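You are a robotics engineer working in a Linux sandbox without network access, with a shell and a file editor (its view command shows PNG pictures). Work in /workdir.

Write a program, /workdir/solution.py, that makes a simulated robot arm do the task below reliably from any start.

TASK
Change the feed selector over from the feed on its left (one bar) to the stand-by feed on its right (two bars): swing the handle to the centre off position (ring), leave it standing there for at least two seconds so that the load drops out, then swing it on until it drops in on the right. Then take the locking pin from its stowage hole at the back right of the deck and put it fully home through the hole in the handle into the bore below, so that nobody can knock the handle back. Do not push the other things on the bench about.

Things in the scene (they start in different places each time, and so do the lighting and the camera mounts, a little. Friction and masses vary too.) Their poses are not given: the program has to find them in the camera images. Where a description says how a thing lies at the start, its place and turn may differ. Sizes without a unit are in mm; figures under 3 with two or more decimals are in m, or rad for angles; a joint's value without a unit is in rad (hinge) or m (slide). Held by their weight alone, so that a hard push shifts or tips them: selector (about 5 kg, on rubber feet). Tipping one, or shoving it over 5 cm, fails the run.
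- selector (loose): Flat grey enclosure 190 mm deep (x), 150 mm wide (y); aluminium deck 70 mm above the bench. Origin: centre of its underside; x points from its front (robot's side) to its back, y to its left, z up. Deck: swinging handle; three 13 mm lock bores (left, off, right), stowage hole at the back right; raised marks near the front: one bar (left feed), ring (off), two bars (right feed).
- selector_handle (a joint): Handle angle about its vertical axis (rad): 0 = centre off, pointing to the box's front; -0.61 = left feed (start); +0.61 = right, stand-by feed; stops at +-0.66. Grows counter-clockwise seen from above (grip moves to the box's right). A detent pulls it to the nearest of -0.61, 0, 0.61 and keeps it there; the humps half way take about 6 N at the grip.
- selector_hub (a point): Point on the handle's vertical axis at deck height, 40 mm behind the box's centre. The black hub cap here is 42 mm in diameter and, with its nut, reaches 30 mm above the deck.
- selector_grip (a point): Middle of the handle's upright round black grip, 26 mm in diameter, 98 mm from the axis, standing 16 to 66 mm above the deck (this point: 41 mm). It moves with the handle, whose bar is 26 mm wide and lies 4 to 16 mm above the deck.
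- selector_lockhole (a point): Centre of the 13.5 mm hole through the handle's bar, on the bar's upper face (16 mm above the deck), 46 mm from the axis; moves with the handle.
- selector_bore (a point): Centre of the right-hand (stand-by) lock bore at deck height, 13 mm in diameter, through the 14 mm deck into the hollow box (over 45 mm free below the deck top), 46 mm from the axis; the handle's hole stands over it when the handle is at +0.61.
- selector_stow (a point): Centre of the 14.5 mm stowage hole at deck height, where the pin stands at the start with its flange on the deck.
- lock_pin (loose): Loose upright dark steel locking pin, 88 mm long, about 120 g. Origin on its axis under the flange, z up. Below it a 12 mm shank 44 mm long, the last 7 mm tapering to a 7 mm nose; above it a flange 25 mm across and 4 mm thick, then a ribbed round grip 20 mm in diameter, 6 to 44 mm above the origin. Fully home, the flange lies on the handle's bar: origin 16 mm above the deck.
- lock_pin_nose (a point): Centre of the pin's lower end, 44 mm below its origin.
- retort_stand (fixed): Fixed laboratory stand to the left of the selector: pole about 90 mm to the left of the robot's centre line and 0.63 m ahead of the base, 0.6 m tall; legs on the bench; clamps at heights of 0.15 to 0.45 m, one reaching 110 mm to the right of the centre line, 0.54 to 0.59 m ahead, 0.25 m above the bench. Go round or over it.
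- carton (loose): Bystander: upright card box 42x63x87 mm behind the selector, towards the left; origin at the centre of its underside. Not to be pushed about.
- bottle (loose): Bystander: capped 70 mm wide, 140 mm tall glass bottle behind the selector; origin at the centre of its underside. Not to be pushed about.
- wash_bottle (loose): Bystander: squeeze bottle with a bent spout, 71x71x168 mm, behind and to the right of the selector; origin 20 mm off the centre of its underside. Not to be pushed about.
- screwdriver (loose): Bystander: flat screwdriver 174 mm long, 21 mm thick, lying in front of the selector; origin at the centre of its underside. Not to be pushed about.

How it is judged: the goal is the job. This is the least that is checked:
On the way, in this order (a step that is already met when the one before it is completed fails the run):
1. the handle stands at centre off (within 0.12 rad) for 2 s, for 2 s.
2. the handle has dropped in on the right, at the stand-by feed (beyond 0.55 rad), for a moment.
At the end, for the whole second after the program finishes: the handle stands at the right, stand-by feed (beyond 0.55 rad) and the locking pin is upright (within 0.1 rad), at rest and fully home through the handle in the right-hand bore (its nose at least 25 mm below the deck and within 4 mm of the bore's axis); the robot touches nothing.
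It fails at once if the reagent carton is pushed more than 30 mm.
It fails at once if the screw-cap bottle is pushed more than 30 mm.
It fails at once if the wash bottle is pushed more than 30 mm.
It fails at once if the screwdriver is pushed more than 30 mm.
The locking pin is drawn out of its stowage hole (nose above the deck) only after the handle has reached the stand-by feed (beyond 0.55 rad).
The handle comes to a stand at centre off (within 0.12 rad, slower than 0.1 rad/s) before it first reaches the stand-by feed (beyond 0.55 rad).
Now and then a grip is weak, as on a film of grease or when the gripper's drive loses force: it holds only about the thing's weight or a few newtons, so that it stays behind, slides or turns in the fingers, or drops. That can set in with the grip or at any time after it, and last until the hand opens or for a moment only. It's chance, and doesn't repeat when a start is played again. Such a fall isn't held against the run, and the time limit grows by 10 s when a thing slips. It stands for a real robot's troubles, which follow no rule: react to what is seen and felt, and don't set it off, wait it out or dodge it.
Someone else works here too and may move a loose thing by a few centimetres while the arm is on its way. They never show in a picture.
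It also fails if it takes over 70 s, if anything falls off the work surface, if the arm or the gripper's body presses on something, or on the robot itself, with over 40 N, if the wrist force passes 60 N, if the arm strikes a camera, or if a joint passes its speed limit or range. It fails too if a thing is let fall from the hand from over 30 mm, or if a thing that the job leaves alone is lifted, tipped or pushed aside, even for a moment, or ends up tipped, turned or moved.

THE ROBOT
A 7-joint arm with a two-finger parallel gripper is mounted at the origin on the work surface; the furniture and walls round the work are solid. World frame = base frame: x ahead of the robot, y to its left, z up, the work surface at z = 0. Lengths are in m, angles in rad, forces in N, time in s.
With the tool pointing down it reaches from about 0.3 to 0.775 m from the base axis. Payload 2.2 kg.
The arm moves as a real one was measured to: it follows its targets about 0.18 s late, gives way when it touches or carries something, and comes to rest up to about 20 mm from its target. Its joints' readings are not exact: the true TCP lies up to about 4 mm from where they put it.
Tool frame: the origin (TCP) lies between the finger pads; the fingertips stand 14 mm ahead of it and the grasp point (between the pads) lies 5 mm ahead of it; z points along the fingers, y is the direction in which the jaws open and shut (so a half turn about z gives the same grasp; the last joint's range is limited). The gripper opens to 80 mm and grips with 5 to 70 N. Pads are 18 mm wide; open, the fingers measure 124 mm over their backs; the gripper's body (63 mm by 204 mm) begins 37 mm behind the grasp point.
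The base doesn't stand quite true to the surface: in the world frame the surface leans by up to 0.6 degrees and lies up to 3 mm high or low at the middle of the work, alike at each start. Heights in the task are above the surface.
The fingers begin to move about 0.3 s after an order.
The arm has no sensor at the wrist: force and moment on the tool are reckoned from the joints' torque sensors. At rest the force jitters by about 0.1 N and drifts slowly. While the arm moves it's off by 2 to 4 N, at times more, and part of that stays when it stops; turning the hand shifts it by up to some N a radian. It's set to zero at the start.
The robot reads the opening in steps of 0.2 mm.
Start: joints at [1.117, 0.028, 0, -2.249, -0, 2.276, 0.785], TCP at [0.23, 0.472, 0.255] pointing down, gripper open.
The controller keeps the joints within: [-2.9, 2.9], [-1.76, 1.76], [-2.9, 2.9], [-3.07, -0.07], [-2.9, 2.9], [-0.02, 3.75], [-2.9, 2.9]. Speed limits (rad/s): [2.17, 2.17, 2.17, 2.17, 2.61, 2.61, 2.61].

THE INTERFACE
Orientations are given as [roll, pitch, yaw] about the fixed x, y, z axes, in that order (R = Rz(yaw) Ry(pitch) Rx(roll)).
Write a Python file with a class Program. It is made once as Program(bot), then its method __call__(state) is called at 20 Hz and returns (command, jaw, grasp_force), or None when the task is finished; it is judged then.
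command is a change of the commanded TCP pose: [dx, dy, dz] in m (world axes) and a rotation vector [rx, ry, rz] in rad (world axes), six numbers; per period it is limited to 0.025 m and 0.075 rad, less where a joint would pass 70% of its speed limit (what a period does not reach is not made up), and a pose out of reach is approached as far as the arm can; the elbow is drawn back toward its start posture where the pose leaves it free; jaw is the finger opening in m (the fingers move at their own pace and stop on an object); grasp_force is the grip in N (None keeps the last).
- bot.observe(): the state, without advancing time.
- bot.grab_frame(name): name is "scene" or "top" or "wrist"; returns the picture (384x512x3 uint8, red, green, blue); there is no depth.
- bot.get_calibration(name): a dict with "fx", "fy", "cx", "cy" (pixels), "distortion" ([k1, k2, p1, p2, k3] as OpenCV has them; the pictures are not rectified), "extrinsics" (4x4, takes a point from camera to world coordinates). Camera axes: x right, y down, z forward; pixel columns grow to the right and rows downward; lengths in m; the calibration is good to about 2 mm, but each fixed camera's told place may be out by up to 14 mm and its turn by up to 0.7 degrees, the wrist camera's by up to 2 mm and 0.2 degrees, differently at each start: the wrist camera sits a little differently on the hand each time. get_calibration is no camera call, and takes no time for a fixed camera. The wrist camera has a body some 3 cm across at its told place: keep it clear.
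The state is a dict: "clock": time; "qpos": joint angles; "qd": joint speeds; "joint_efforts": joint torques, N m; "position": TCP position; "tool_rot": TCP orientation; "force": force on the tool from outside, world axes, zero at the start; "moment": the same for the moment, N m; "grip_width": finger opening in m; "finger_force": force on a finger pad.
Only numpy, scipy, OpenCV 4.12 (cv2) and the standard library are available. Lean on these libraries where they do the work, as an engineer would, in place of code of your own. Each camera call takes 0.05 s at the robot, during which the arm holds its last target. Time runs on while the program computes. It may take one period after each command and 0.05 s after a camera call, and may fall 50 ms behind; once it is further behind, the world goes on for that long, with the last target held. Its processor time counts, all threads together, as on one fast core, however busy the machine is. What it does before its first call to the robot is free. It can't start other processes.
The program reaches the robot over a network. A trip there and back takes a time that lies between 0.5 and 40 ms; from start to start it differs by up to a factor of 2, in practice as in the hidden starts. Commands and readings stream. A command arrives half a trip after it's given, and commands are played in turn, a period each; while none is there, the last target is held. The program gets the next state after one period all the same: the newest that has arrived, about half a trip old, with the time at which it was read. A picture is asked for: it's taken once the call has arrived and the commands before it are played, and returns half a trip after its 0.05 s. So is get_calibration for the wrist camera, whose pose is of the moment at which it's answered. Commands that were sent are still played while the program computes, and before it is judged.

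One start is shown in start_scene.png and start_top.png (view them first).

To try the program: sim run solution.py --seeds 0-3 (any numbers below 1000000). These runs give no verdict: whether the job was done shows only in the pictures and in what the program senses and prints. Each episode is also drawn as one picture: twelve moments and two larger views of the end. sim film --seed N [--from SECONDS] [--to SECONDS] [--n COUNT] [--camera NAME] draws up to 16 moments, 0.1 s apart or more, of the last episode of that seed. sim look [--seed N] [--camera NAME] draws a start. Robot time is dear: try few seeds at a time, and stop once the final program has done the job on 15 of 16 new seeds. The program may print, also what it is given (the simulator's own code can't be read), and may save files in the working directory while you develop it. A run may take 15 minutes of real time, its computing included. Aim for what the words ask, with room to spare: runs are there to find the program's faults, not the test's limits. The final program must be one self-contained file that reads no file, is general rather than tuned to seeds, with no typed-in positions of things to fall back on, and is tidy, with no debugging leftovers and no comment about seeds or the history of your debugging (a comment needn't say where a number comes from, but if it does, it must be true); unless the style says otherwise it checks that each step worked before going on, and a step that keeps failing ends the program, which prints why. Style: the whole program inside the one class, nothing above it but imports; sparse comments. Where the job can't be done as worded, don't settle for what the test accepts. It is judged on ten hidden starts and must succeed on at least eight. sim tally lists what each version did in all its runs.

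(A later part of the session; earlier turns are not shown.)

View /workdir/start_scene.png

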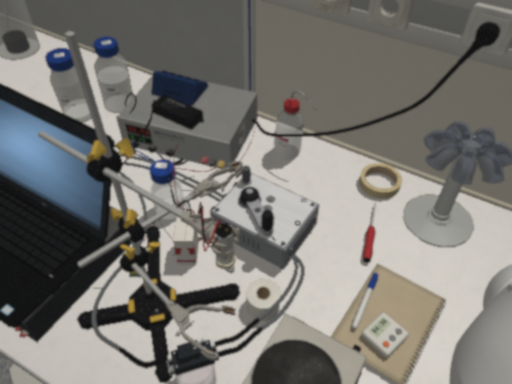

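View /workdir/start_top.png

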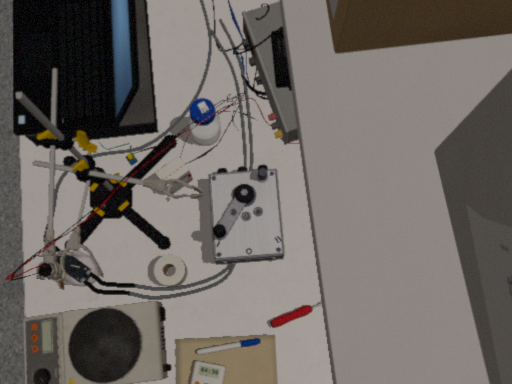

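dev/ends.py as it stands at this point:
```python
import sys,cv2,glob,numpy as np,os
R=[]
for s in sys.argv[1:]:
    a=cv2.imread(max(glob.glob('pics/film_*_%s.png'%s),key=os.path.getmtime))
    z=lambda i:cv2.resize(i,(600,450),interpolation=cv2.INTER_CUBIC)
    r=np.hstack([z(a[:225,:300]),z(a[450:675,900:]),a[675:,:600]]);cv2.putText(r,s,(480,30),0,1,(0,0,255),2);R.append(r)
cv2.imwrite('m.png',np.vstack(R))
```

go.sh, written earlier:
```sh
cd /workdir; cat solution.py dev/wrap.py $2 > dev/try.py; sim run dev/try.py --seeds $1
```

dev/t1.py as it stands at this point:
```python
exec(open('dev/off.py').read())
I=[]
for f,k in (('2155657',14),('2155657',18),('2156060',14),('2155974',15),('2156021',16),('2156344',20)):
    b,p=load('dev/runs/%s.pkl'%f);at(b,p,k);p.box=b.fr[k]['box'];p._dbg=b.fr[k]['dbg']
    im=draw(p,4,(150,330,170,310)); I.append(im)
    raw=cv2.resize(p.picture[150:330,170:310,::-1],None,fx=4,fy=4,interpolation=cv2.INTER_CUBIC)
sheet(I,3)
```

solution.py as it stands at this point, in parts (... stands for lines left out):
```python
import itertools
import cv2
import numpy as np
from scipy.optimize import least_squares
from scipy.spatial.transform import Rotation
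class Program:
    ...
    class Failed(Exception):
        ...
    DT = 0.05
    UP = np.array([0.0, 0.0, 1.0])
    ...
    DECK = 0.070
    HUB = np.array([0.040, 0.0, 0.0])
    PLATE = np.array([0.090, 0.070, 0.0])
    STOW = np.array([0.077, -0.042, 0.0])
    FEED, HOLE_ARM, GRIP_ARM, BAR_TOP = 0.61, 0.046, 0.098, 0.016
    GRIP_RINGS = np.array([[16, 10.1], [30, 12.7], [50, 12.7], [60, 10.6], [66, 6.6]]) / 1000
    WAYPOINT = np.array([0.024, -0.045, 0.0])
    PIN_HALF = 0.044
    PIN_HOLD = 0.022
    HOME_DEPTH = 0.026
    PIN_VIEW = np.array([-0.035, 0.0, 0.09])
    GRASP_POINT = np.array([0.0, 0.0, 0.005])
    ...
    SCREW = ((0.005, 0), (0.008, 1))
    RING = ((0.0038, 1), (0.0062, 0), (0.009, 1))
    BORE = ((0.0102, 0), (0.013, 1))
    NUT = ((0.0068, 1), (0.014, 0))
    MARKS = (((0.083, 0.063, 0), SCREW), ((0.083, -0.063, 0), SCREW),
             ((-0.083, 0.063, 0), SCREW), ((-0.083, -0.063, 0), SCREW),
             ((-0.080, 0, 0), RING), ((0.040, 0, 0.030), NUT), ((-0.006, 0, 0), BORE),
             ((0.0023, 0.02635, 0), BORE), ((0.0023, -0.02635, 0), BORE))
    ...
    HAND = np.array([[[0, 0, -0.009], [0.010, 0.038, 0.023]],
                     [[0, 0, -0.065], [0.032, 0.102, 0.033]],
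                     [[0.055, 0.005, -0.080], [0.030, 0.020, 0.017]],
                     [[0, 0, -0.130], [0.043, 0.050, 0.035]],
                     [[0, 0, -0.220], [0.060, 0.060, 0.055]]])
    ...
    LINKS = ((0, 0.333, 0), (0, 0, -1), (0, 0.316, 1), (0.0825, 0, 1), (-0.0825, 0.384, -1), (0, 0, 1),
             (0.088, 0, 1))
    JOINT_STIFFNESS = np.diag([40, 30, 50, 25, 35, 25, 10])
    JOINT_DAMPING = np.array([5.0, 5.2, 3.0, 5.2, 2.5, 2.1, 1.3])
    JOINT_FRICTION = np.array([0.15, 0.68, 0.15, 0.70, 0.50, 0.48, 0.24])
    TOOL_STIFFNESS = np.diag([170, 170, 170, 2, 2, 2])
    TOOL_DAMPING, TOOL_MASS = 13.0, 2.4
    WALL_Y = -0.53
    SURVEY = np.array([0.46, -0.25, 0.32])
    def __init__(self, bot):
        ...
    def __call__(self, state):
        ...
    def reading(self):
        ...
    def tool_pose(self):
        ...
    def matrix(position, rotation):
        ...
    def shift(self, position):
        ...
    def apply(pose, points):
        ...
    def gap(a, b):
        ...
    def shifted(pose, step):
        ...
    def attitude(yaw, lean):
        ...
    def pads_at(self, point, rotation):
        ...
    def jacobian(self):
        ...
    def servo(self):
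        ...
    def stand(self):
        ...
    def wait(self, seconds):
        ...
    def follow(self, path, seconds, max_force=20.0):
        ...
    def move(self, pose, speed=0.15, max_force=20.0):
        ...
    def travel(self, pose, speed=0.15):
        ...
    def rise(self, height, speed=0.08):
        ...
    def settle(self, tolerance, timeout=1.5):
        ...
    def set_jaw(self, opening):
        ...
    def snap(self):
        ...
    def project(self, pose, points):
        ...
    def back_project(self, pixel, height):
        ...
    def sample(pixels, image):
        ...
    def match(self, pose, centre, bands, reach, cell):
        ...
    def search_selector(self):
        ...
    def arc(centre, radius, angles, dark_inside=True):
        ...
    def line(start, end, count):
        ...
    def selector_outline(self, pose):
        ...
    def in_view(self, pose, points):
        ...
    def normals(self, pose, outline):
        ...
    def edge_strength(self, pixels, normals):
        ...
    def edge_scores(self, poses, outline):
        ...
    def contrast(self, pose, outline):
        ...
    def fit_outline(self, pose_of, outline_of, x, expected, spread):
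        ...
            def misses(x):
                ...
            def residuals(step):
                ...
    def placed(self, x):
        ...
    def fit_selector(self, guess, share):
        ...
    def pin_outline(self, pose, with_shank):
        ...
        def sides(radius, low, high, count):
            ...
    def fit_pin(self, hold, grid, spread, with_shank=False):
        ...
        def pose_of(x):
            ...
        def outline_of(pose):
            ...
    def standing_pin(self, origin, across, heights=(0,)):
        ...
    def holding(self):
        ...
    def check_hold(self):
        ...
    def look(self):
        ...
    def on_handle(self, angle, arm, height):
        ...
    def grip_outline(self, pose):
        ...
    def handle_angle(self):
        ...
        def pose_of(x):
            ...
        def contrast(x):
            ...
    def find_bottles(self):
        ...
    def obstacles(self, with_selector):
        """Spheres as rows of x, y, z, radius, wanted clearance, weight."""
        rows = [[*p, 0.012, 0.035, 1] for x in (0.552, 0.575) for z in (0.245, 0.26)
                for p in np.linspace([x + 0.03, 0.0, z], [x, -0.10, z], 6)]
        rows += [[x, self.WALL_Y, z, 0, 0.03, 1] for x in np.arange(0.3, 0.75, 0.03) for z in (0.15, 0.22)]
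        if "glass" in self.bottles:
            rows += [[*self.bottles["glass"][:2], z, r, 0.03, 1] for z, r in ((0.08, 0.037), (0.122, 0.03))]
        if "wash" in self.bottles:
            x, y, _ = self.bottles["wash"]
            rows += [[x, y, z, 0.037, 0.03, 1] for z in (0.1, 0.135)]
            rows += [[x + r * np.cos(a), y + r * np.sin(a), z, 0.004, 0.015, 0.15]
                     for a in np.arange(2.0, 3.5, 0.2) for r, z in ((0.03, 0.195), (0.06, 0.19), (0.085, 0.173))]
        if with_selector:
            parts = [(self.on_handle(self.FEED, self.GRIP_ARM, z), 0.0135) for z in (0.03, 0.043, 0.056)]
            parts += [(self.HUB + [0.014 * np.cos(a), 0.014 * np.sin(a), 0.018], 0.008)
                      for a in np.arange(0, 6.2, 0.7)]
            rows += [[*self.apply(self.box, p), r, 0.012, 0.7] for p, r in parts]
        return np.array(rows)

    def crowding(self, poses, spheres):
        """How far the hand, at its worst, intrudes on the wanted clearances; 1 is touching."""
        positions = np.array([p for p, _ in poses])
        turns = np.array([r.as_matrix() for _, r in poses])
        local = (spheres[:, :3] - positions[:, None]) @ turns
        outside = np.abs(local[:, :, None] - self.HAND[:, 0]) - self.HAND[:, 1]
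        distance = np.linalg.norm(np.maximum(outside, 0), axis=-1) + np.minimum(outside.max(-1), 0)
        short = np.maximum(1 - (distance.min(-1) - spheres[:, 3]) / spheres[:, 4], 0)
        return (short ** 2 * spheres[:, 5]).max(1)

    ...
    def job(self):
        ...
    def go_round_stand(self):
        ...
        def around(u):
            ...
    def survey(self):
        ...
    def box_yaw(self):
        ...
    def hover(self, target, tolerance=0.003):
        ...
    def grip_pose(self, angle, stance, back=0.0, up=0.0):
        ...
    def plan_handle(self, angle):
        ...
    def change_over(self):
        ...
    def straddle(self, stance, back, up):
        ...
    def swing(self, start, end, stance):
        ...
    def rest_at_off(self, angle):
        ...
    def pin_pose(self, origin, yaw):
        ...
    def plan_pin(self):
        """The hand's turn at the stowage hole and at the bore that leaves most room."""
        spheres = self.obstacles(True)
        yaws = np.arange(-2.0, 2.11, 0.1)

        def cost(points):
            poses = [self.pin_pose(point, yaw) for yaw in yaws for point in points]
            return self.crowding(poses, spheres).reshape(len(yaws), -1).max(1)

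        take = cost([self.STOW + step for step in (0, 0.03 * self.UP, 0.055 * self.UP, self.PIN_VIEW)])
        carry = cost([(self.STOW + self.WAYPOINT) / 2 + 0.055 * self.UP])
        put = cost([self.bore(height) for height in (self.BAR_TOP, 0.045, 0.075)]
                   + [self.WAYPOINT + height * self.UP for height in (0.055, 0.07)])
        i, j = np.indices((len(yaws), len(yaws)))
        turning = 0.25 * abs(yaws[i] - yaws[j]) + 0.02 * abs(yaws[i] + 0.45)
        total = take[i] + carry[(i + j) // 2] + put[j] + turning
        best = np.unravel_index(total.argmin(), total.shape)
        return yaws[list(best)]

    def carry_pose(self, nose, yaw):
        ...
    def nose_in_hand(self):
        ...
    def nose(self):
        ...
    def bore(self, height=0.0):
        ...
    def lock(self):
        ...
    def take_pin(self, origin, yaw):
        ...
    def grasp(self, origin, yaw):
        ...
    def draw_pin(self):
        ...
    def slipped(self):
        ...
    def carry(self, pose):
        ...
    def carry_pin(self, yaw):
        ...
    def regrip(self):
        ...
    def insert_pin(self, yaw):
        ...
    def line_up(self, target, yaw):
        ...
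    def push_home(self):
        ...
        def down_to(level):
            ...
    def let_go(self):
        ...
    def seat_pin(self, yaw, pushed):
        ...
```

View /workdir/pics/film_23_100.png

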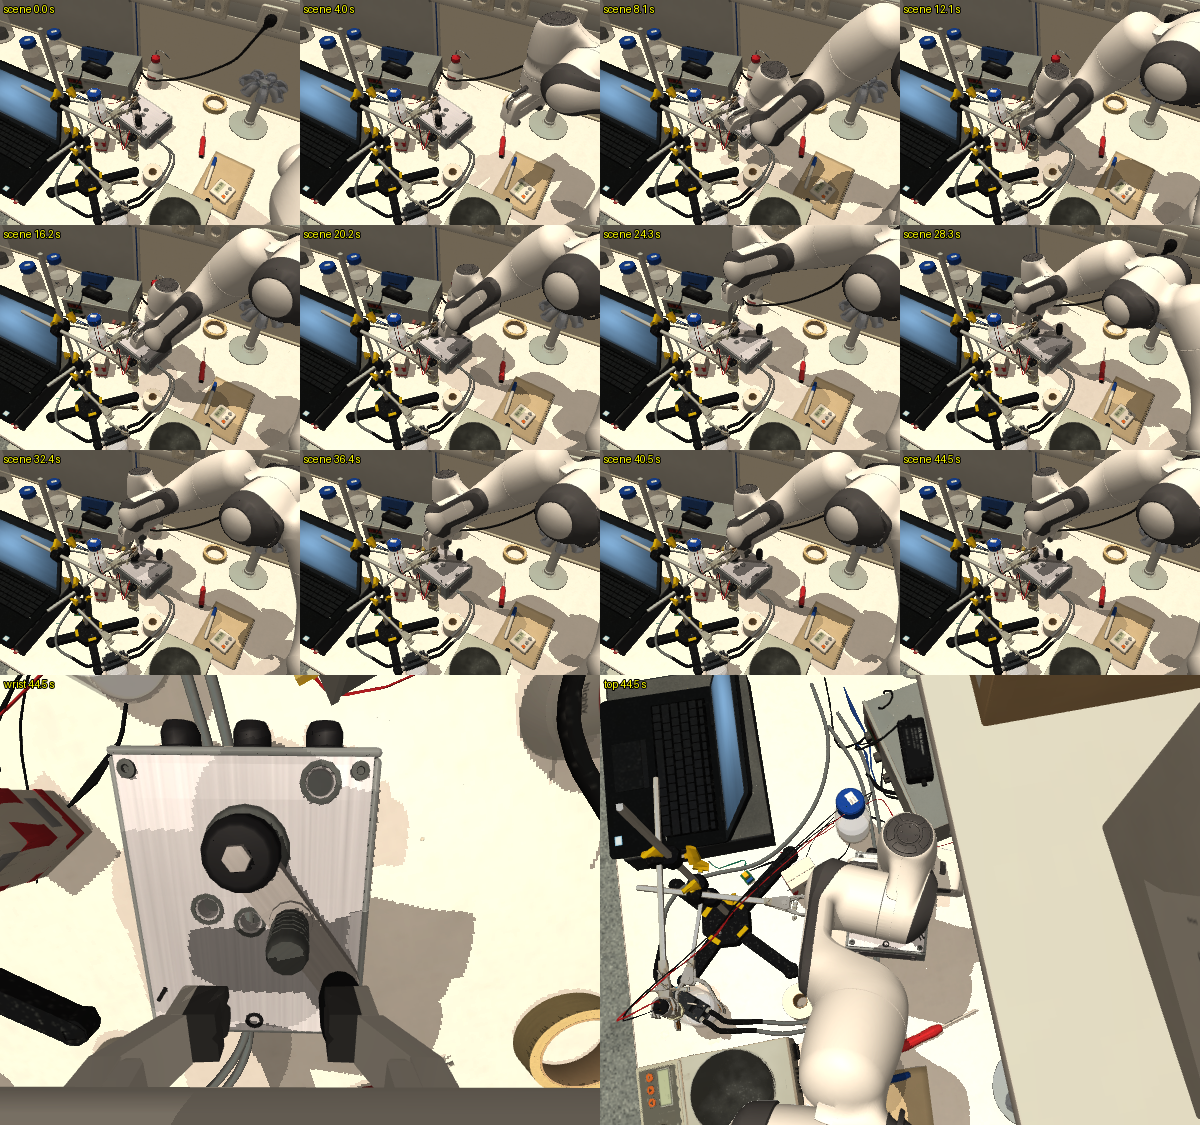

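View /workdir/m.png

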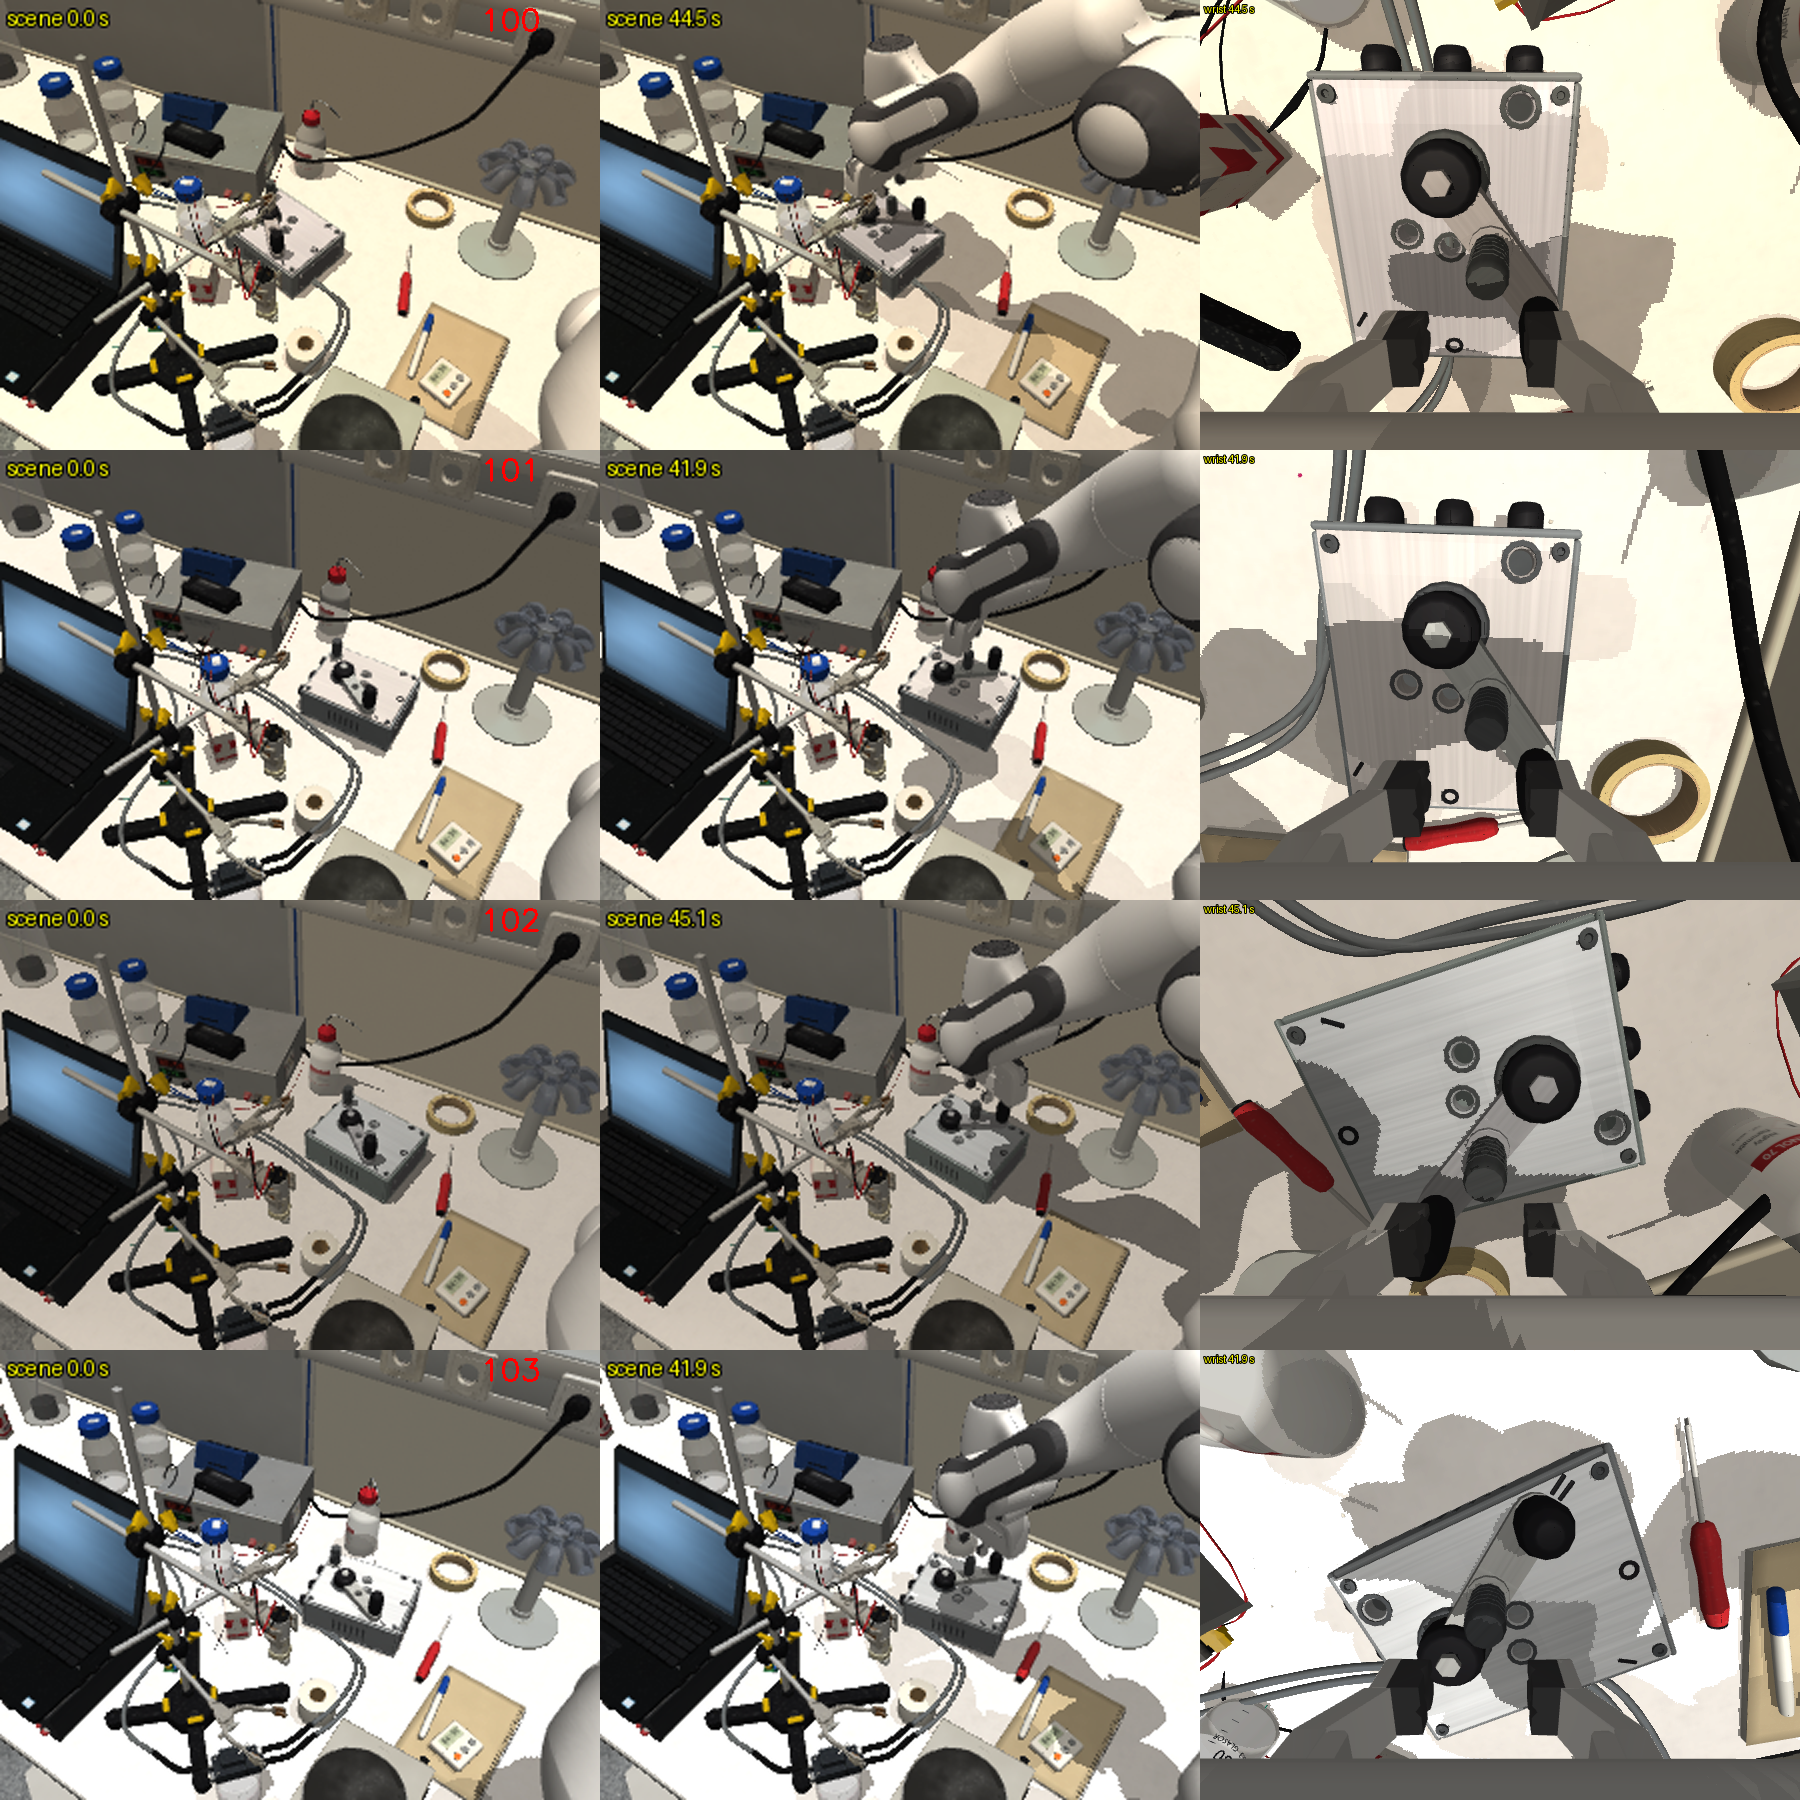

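```bash
cd /workdir && sim film --seed 103 --from 21 --to 41 --n 16 --camera wrist | tee dev/f.txt; cp $(grep -o '/workdir/pics/[^ ]*png' dev/f.txt) m.png; sim run solution.py --seeds 104-107
```

View /workdir/m.png

```text
picture: /workdir/pics/part_3_103.png
seed 104: ran (45.92 s, 1.28 s of it while the program computed)
  peaks (forces smoothed over 0.04 s; joint_speed as a share of its limit): {'wrist_N': 9.29, 'joint_speed': 0.45}
  printed:
    Done at 44.4 s: on the stand-by feed, with the pin home.
seed 105: ran (51.7 s, 1.18 s of it while the program computed)
  peaks (forces smoothed over 0.04 s; joint_speed as a share of its limit): {'wrist_N': 8.8, 'joint_speed': 0.45}
  printed:
    The pin did not come up as it should; taking it again.
    Done at 50.1 s: on the stand-by feed, with the pin home.
seed 106: ran (42.39 s, 1.06 s of it while the program computed)
  peaks (forces smoothed over 0.04 s; joint_speed as a share of its limit): {'wrist_N': 9.0, 'joint_speed': 0.45}
  printed:
    Done at 40.9 s: on the stand-by feed, with the pin home.
seed 107: ran (41.53 s, 1.06 s of it while the program computed)
  peaks (forces smoothed over 0.04 s; joint_speed as a share of its limit): {'wrist_N': 9.05, 'joint_speed': 0.44}
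  printed:
    Done at 40.0 s: on the stand-by feed, with the pin home.
seed 104 drawn, picture: /workdir/pics/film_27_104.png
seed 105 drawn, picture: /workdir/pics/film_27_105.png
seed 106 drawn, picture: /workdir/pics/film_27_106.png
seed 107 drawn, picture: /workdir/pics/film_27_107.png
4 run
```

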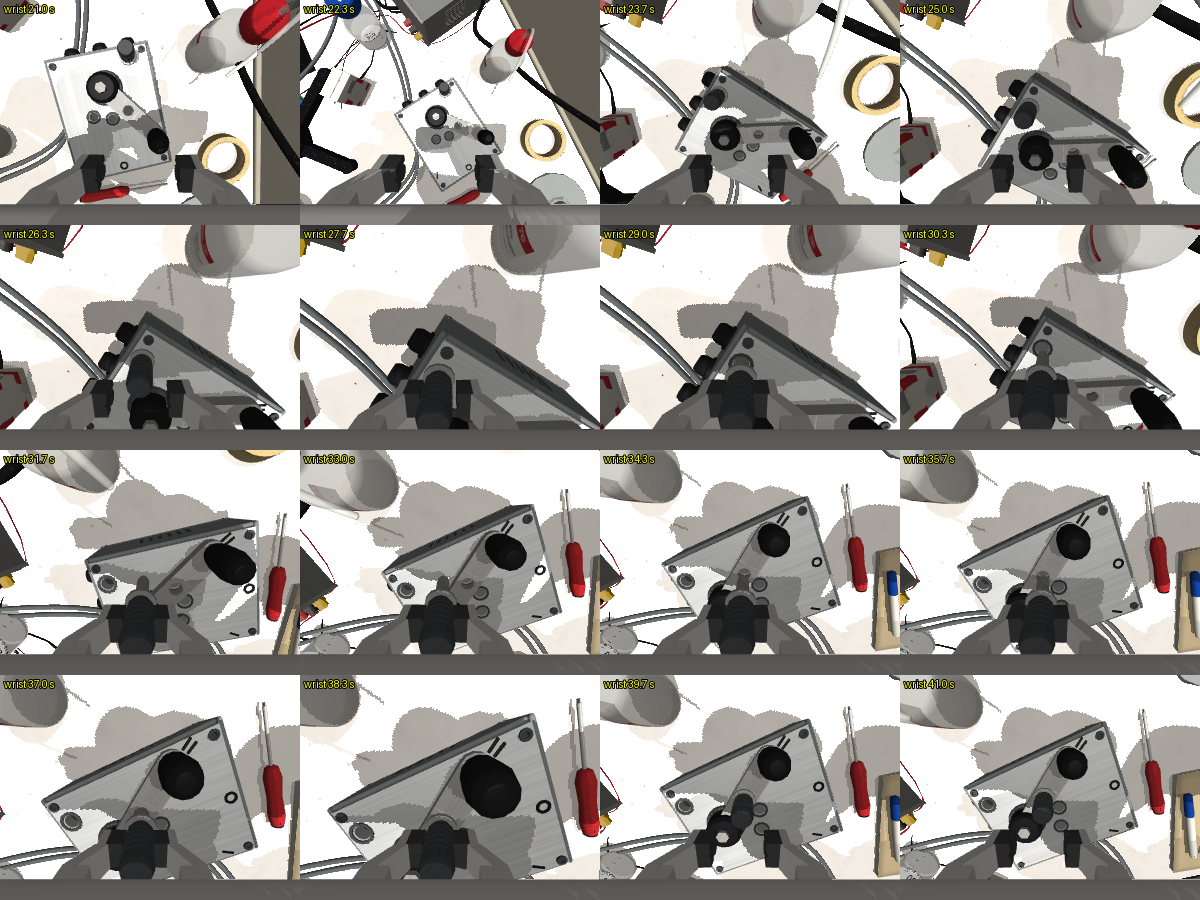

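```bash
cd /workdir && cat > dev/t8.py <<'E'
exec(open('dev/off.py').read())
b,p=load(runs()[-1])
def dist(poses,sph,parts=slice(None)):
    pos=np.array([a for a,_ in poses]);T=np.array([r.as_matrix() for _,r in poses]);H=p.HAND[parts]
    o=np.abs(((sph[:,:3]-pos[:,None])@T)[:,:,None]-H[:,0])-H[:,1]
    d=np.linalg.norm(np.maximum(o,0),axis=-1)+np.minimum(o.max(-1),0)
    return (d.min(-1)-sph[:,3]).min()
def lerp(a,b,n=8): return [p.shifted(a,u*p.gap(a,b)) for u in np.linspace(0,1,n)]
rng=np.random.default_rng(1);R=[]
for n in range(int(sys.argv[1])):
    while 1:
        p.box=p.matrix([rng.uniform(.475,.585),rng.uniform(-.33,-.18),.068],Rotation.from_euler('z',rng.uniform(-.32,.05)))
        w=np.array([rng.uniform(.565,.645),rng.uniform(-.495,-.445),.133]);g=np.array([rng.uniform(.68,.79),rng.uniform(-.22,-.14),.13])
        def gapto(c):
            l=np.abs(p.apply(np.linalg.inv(p.box),c)[:2])-[.095,.075];return np.linalg.norm(np.maximum(l,0))-.035
        if gapto(w)>.05 and gapto(g)>.05: break
    p.bottles=dict(wash=w,glass=g);ty,py=p.plan_pin()
    sv=(np.array([np.clip(p.apply(p.box,p.STOW)[0]-.09,.46,.55),-.25,.29]),p.attitude(-.45,.4))
    view=p.pin_pose(p.STOW+p.PIN_VIEW,ty);h=(sv[0]+view[0])/2;half=(np.r_[h[0],min(view[0][1],-.26),h[2]],view[1])
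    U=p.UP;W=[sv,half,view,p.pin_pose(p.STOW+.043*U,ty),p.pin_pose(p.STOW,ty),p.pin_pose(p.STOW+.054*U,ty),p.pin_pose(p.WAYPOINT+.054*U,py),p.pin_pose(p.WAYPOINT+.069*U,py),p.pin_pose(p.bore(.069),py),p.pin_pose(p.bore(.016),py),p.pin_pose(p.bore(.08),py)]
    P=sum([lerp(a,c) for a,c in zip(W,W[1:])],[])
    S=p.obstacles(True);a=rng.uniform(2,3.4)
    prof=np.vstack([np.linspace([0,.2],[.03,.195],3),np.linspace([.03,.195],[.06,.19],4),np.linspace([.06,.19],[.085,.173],5)])
    sp=np.array([[w[0]+r*np.cos(a),w[1]+r*np.sin(a),z,.003] for r,z in prof])
    near=lambda c:S[np.linalg.norm(S[:,:2]-c[:2],axis=1)<1e-6]
    R.append([ty,py,dist(P,sp),dist(P,sp,slice(2,3)),dist(P,near(w)),dist(P,near(g)),dist(P,S[:24]),dist(P,S[S[:,1]==p.WALL_Y]),dist(P,S[-12:])])
R=np.array(R);R[:,2:]*=1e3
for i,nm in enumerate('spout spout-cam wash glass clamp wall selector'.split()): print('%10s'%nm,np.percentile(R[:,i+2],[0,2,5,10,25,50]),'touch %.3f'%(R[:,i+2]<0).mean())
print('turn',np.percentile(abs(R[:,0]-R[:,1]),[50,90,100]));print(R[np.argsort(R[:,2])[:12]])
E
python3 dev/t8.py 300
```

```text
     spout [-18.81  -0.74   3.03   9.28  20.27  47.41] touch 0.027
 spout-cam [ -9.4   19.79  38.74  54.64  77.67 110.61] touch 0.003
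      wash [ 3.74 16.16 23.25 30.64 41.29 56.53] touch 0.000
     glass [15.36 25.45 28.74 35.91 52.57 76.18] touch 0.000
     clamp [14.99 20.26 23.41 26.99 35.8  52.11] touch 0.000
      wall [ 34.93  78.29  87.15  93.66 113.89 132.97] touch 0.000
  selector [2.39 2.9  3.02 6.3  7.82 9.17] touch 0.000
turn [0.6 1.  1.6]
[[ -0.2   -0.2  -18.81  28.52   3.74 174.23  84.33  34.93   2.72]
 [ -1.6   -2.    -9.4   -9.4   10.7   89.14  51.76 107.87   2.66]
 [  2.1    1.3   -7.14  61.71  37.68 137.51  81.83  78.06   5.61]
 [  2.1    1.3   -3.5   69.12  42.33 177.72  82.79  96.17   6.15]
 [ -1.    -1.9   -1.03  17.33  15.42  66.56  59.61  82.17   4.66]
 [ -1.1   -0.2   -0.74  50.98  35.44  62.98  49.69  94.69   8.71]
 [ -1.    -2.    -0.74  19.82  18.53  61.06  61.1   82.37   6.99]
 [ -0.9   -1.8   -0.27  17.41  14.14  86.29  70.82 117.6    7.19]
 [  2.     1.1    0.15  69.83  33.46  87.69  71.39 122.6    7.39]
 [ -1.    -0.1    0.33  45.02  34.44  59.37  74.61 122.22   8.11]
 [  2.1    1.1    1.67  96.72  41.66  70.09  53.73 134.98   5.39]
 [ -0.5   -0.2    1.94  62.2   37.36 114.97  84.84  99.5    8.46]]
```

```bash
cd /workdir && cp solution.py dev/v27.py && python3 - <<'E'
s=open('solution.py').read()
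def rep(a,b,n=1):
    global s
    assert s.count(a)>=1,a
    s=s.replace(a,b)
rep('''            rows += [[x + r * np.cos(a), y + r * np.sin(a), z, 0.004, 0.015, 0.15]
                     for a in np.arange(2.0, 3.5, 0.2) for r, z in ((0.03, 0.195), (0.06, 0.19), (0.085, 0.173))]
''','')
rep('''    def crowding(''','''    def spouts(self):
        """The wash bottle's spout is too faint to make out: spheres for each way it may point."""
        if "wash" not in self.bottles:
            return []
        x, y, _ = self.bottles["wash"]
        return [np.array([[x + r * np.cos(a), y + r * np.sin(a), z, 0.004, SM, SW]
                          for r, z in ((0.03, 0.195), (0.06, 0.19), (0.085, 0.173))])
                for a in np.arange(2.0, 3.5, 0.2)]

    def crowding(''')
rep('''        spheres = self.obstacles(True)
''','''        groups = [self.obstacles(True)] + self.spouts()
''')
rep("            return self.crowding(poses, spheres).reshape(len(yaws), -1).max(1)","            return sum(self.crowding(poses, spheres).reshape(len(yaws), -1).max(1) for spheres in groups)")
open('dev/cand.py','w').write(s)
E
for v in "0.015 0.05" "0.02 0.1" "0.025 0.2"; do set -- $v; (sed "s/SM, SW/$1, $2/" dev/cand.py > dev/c_$2.py; sed "s#^b,p=load#import runpy;Program=runpy.run_path('dev/c_$2.py')['Program']\nb,p=load#" dev/t8.py > dev/t8_$2.py; OMP_NUM_THREADS=1 python3 dev/t8_$2.py 300 > dev/r_$2.txt) & done; wait; head -14 dev/r_0.05.txt dev/r_0.1.txt dev/r_0.2.txt
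```

```text
==> dev/r_0.05.txt <==
     spout [-7.14  3.02  8.01 10.84 22.04 47.95] touch 0.010
 spout-cam [ 10.21  27.83  47.08  60.93  82.1  112.75] touch 0.000
      wash [16.86 23.68 26.93 32.25 41.34 55.59] touch 0.000
     glass [15.36 25.17 28.74 35.69 52.62 76.56] touch 0.000
     clamp [14.99 20.26 23.41 26.99 35.47 52.17] touch 0.000
      wall [ 59.57  78.06  88.16  96.15 113.89 134.14] touch 0.000
  selector [0.49 2.8  2.94 6.01 8.22 9.58] touch 0.000
turn [0.5  1.01 1.6 ]
[[  2.1    1.3   -7.14  61.71  37.68 137.51  81.83  78.06   5.61]
 [  1.9    0.9   -5.81  75.37  37.36 145.28  85.67  84.     8.8 ]
 [  2.1    1.3   -3.5   69.12  42.33 177.72  82.79  96.17   6.15]
 [  2.     1.1    0.15  69.83  33.46  87.69  71.39 122.6    7.39]
 [ -0.8   -0.1    1.78  69.09  56.19  69.3   54.59 117.55   9.25]
 [  2.     1.     2.41  71.06  32.73  86.93  50.26 106.28   8.4 ]

==> dev/r_0.1.txt <==
     spout [ 2.41  6.57 11.47 14.81 24.94 50.49] touch 0.000
 spout-cam [  3.65  25.44  44.26  59.21  80.34 114.06] touch 0.000
      wash [16.7  23.27 26.52 33.42 42.22 57.54] touch 0.000
     glass [15.36 23.39 28.65 35.73 51.6  76.18] touch 0.000
     clamp [14.99 20.26 23.41 26.99 35.88 52.35] touch 0.000
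      wall [ 58.01  79.66  88.84  96.7  116.44 134.67] touch 0.000
  selector [0.16 2.54 2.88 3.   7.19 9.5 ] touch 0.000
turn [0.5  1.01 1.6 ]
[[  2.     1.     2.41  71.06  32.73  86.93  50.26 106.28   8.4 ]
 [ -1.    -2.     3.04  18.28  23.29  91.86  52.5   92.07   8.72]
 [  2.1    1.3    3.42  63.58  41.68  77.63  70.52 110.93   6.33]
 [ -0.5   -0.1    3.65   3.65  42.48 139.96  83.87  79.49   9.67]
 [  2.1    2.1    4.71  61.71  53.31 137.51  81.83  78.06   0.43]
 [  2.1    1.2    6.16  69.33  42.33  87.67  75.29 114.04   7.06]

==> dev/r_0.2.txt <==
     spout [ 3.65 14.61 17.24 20.76 29.24 56.15] touch 0.000
 spout-cam [  3.65  34.33  47.77  65.73  86.14 119.99] touch 0.000
      wash [14.71 24.68 34.55 39.39 49.32 61.92] touch 0.000
     glass [15.36 23.39 28.65 34.49 50.   76.79] touch 0.000
     clamp [14.99 20.26 23.41 26.99 36.1  52.98] touch 0.000
      wall [ 61.9   82.79  92.91 103.44 120.72 138.06] touch 0.000
  selector [-0.65  0.5   2.5   2.87  6.34  9.  ] touch 0.003
turn [0.5 1.1 1.6]
[[ -0.5   -0.1    3.65   3.65  42.48 139.96  83.87  79.49   9.67]
 [  2.1    2.1    4.71  61.71  53.31 137.51  81.83  78.06   0.43]
 [ -1.    -2.    11.77  19.93  30.83  95.68  61.18 103.11   8.62]
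 [ -0.1    0.7   12.08 111.78  18.66  85.4   56.21 124.63   7.64]
 [  2.1    2.1   12.12  69.12  62.61 177.72  82.79  96.17   0.5 ]
 [  2.     0.9   13.35  98.18  54.03  66.52  68.15 131.6    9.84]
```

```bash
cd /workdir && cp dev/c_0.1.py solution.py && md5sum solution.py && sim run solution.py --seeds 200-203 && python3 dev/ends.py 200 201 202 203
```

View /workdir/m.png

```text
f956e191c43871bb7647199c311edd13  solution.py
seed 200: ran (42.13 s, 1.05 s of it while the program computed)
  peaks (forces smoothed over 0.04 s; joint_speed as a share of its limit): {'wrist_N': 8.93, 'joint_speed': 0.45}
  printed:
    Done at 40.6 s: on the stand-by feed, with the pin home.
seed 201: ran (50.88 s, 1.2 s of it while the program computed)
  peaks (forces smoothed over 0.04 s; joint_speed as a share of its limit): {'wrist_N': 10.44, 'joint_speed': 0.45}
  printed:
    The pin did not come up as it should; taking it again.
    Done at 49.3 s: on the stand-by feed, with the pin home.
seed 202: ran (51.63 s, 1.21 s of it while the program computed)
  peaks (forces smoothed over 0.04 s; joint_speed as a share of its limit): {'wrist_N': 8.92, 'joint_speed': 0.45}
  printed:
    The pin did not come up as it should; taking it again.
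    Done at 50.1 s: on the stand-by feed, with the pin home.
seed 203: ran (42.68 s, 1.06 s of it while the program computed)
  peaks (forces smoothed over 0.04 s; joint_speed as a share of its limit): {'wrist_N': 8.25, 'joint_speed': 0.44}
  printed:
    Done at 41.2 s: on the stand-by feed, with the pin home.
seed 200 drawn, picture: /workdir/pics/film_31_200.png
seed 201 drawn, picture: /workdir/pics/film_31_201.png
seed 202 drawn, picture: /workdir/pics/film_31_202.png
seed 203 drawn, picture: /workdir/pics/film_31_203.png
4 run
```

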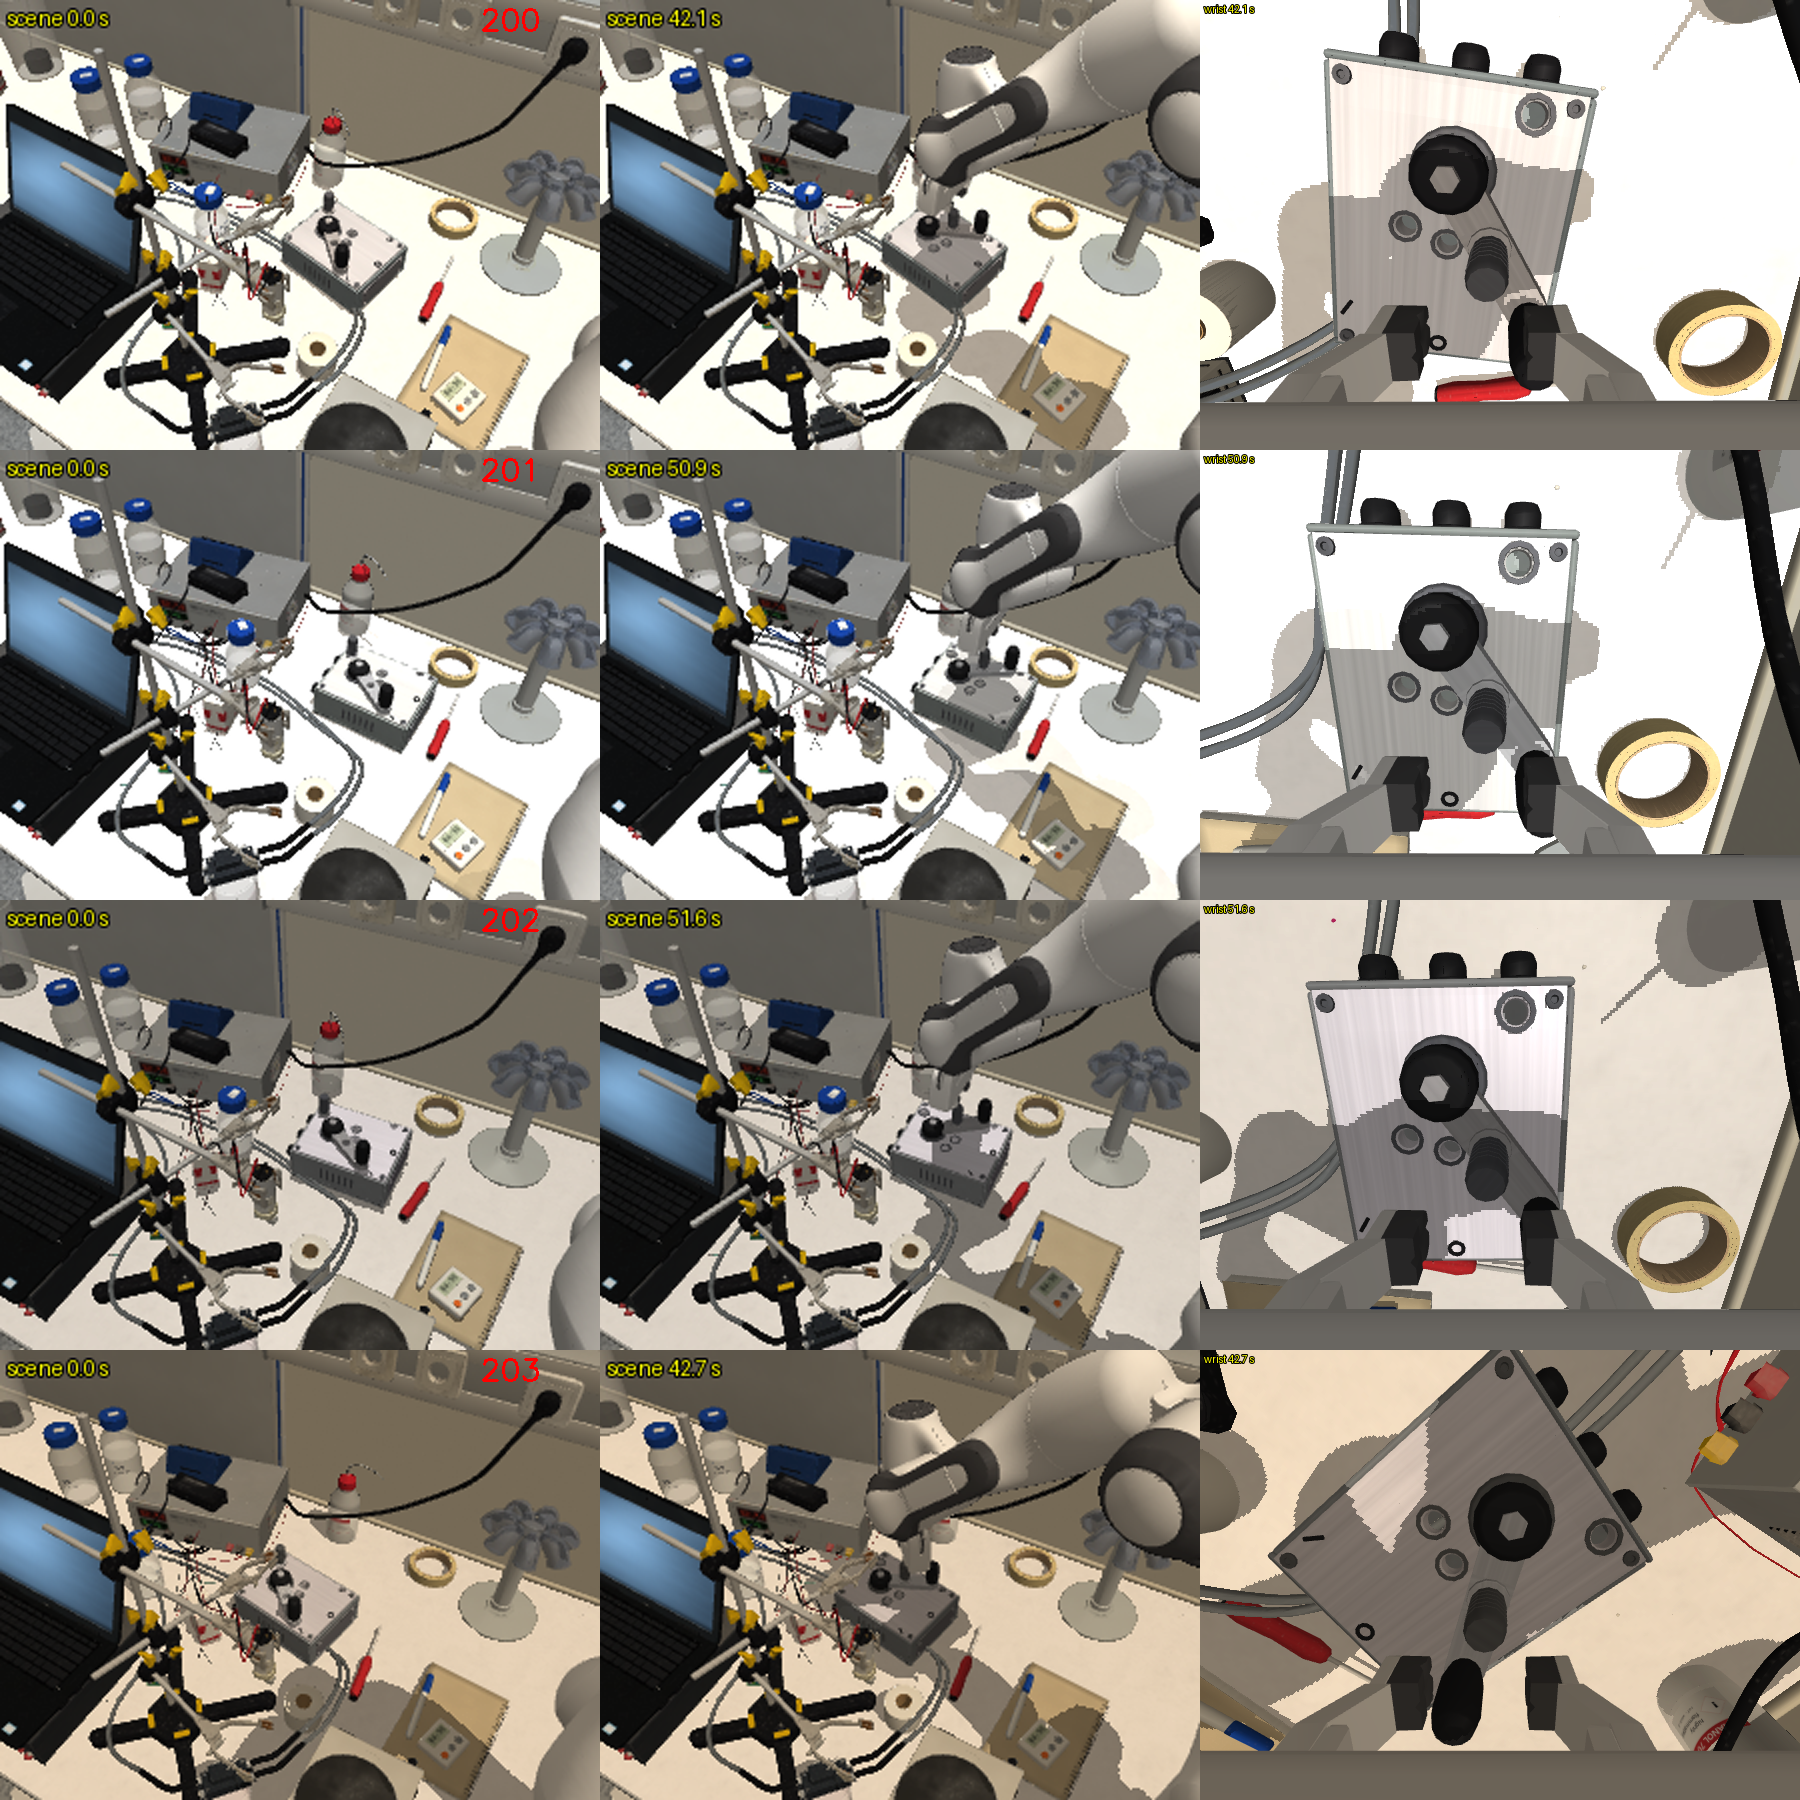

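```bash
cd /workdir && for s in 201 202 105; do sim film --seed $s --from 27 --to 33 --n 12 --camera wrist; done | grep -o '/workdir/pics/[^ ]*png' > dev/f.txt; python3 -c "
import cv2,numpy as np
I=[cv2.imread(l.strip()) for l in open('dev/f.txt')];print([i.shape for i in I])
R=[]
for a in I:
    h,w=a.shape[0]//3,a.shape[1]//4
    T=[a[r*h:(r+1)*h,c*w:(c+1)*w].copy() for r in range(3) for c in range(4)]
    R.append(np.hstack([np.vstack([cv2.resize(t[:16,:80],(160,32)),cv2.resize(t[80:210,110:190],None,fx=2,fy=2)]) for t in T]))
cv2.imwrite('m.png',np.vstack(R))"
```

View /workdir/m.png

```text
[(675, 1200, 3), (675, 1200, 3), (675, 1200, 3)]
```

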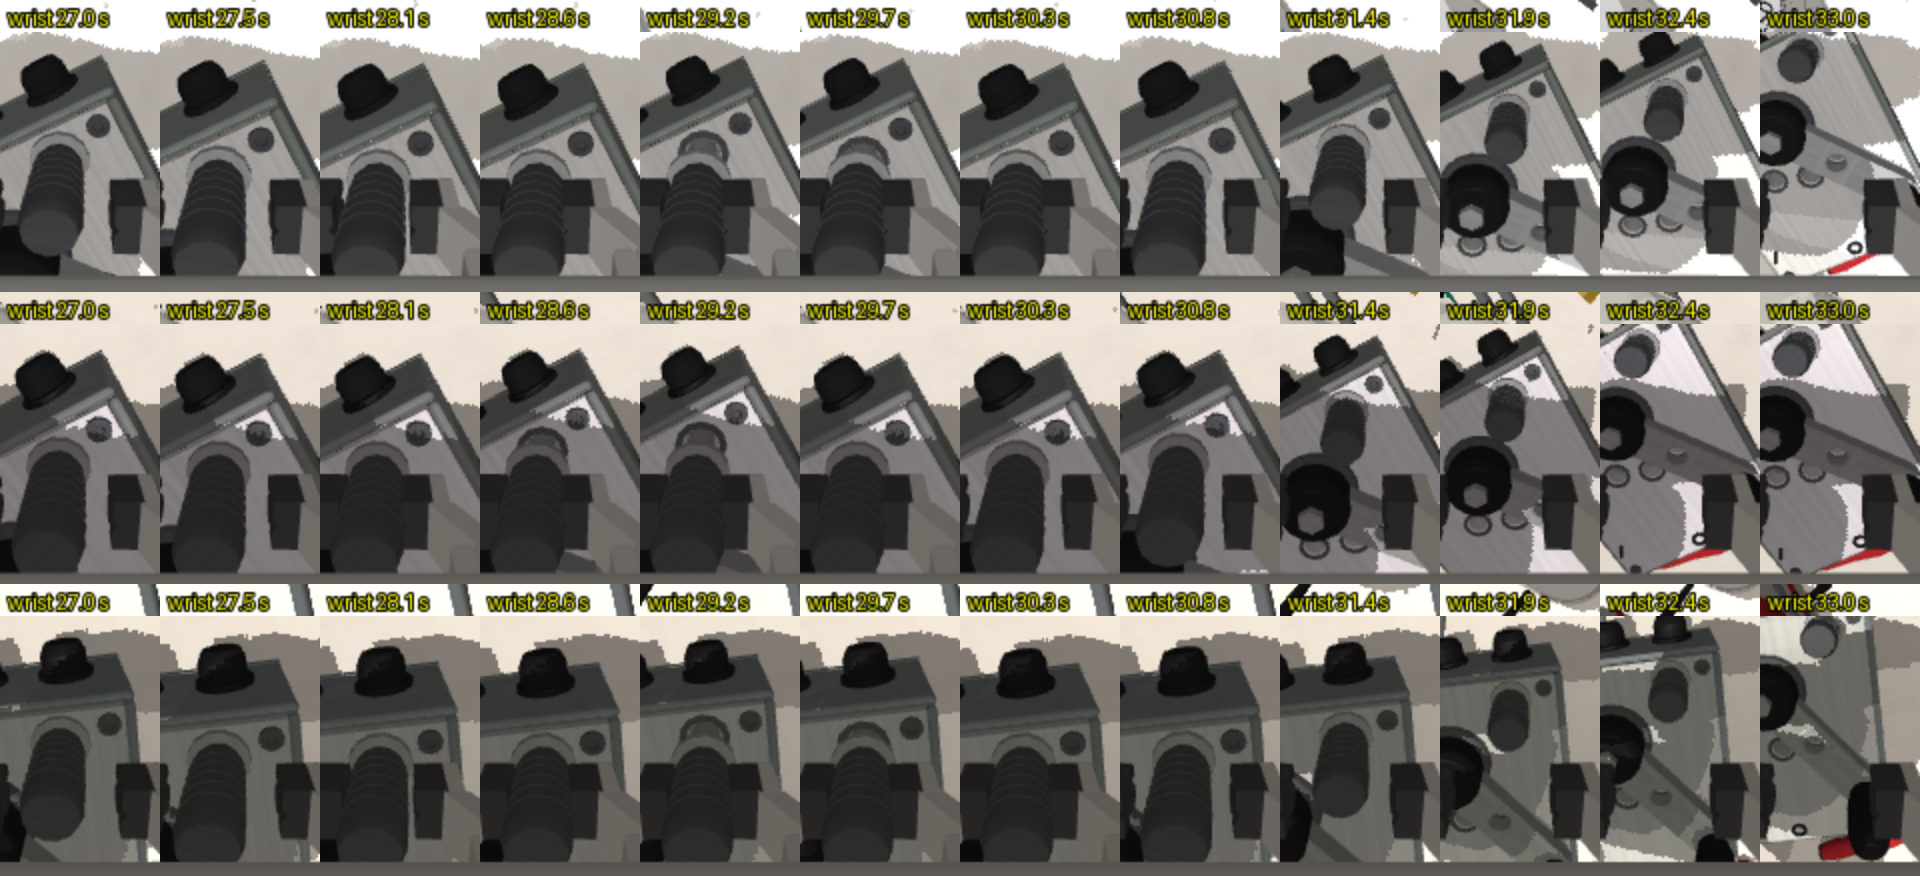

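```bash
cd /workdir && bash dev/go.sh 202 | grep -v "look\|angle" | cut -c1-200
```

```text
seed 202: ran (42.15 s, 1.07 s of it while the program computed)
  peaks (forces smoothed over 0.04 s; joint_speed as a share of its limit): {'wrist_N': 9.28, 'joint_speed': 0.45}
  printed:
       pin 7  None (array([-0.2,  0.2, -0.3]), array([ 0.006,  0.001, -0.   ]))
       pin 8  None (array([ 0.5,  2. , -0.3]), array([-0.002,  0.006, -0.   ]))
       pin 9  None (array([ 0.6,  1.1, -0.1]), array([-0.001,  0.004,  0.   ]))
       pin 10  None (array([-0.3,  0.5,  1.9]), array([ 0.001,  0.01 , -0.   ]))
       pin 11  None (array([-0.2, -0.2, -0. ]), array([-0.004,  0.004,  0.   ]))
       pin 12  None (array([-0.1,  0.1, -0.3]), array([-0.002, -0.002, -0.   ]))
       pin 13  None (array([-0.1,  0.2, -0.3]), array([-0.003, -0.002, -0.   ]))
       pin 14  None (array([-0. ,  0.3, -0.4]), array([-0.004, -0.001, -0.   ]))
       pin 15  None (array([-0.1,  0.2, -0.3]), array([-0.004, -0.002, -0.   ]))
       pin 16  None (array([-0.1,  0.2, -0.3]), array([-0.003, -0.002, -0.   ]))
       pin 17  None (array([-0.1,  0.2, -0.4]), array([-0.002, -0.002, -0.   ]))
       pin 18  None (array([-0.1,  0.2, -0.4]), array([-0.002, -0.001, -0.   ]))
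       pin 19  None (array([-0.1,  0.2, -0.4]), array([-0.003, -0.002, -0.   ]))
       pin 20  None (array([-0.1,  0.2, -0.3]), array([-0.002, -0.002, -0.   ]))
       pin 21  None (array([-0.1,  0.1, -0.3]), array([-0.001, -0.002, -0.   ]))
       pin 22  None (array([-0.2,  0.1,  0.2]), array([-0.001, -0.001, -0.   ]))
       pin 23  None (array([-0. ,  0.2, -2.5]), array([0.003, 0.008, 0.   ]))
    Done at 40.6 s: on the stand-by feed, with the pin home.
    saved 690079925
seed 202 drawn, picture: /workdir/pics/film_32_202.png
1 run
```

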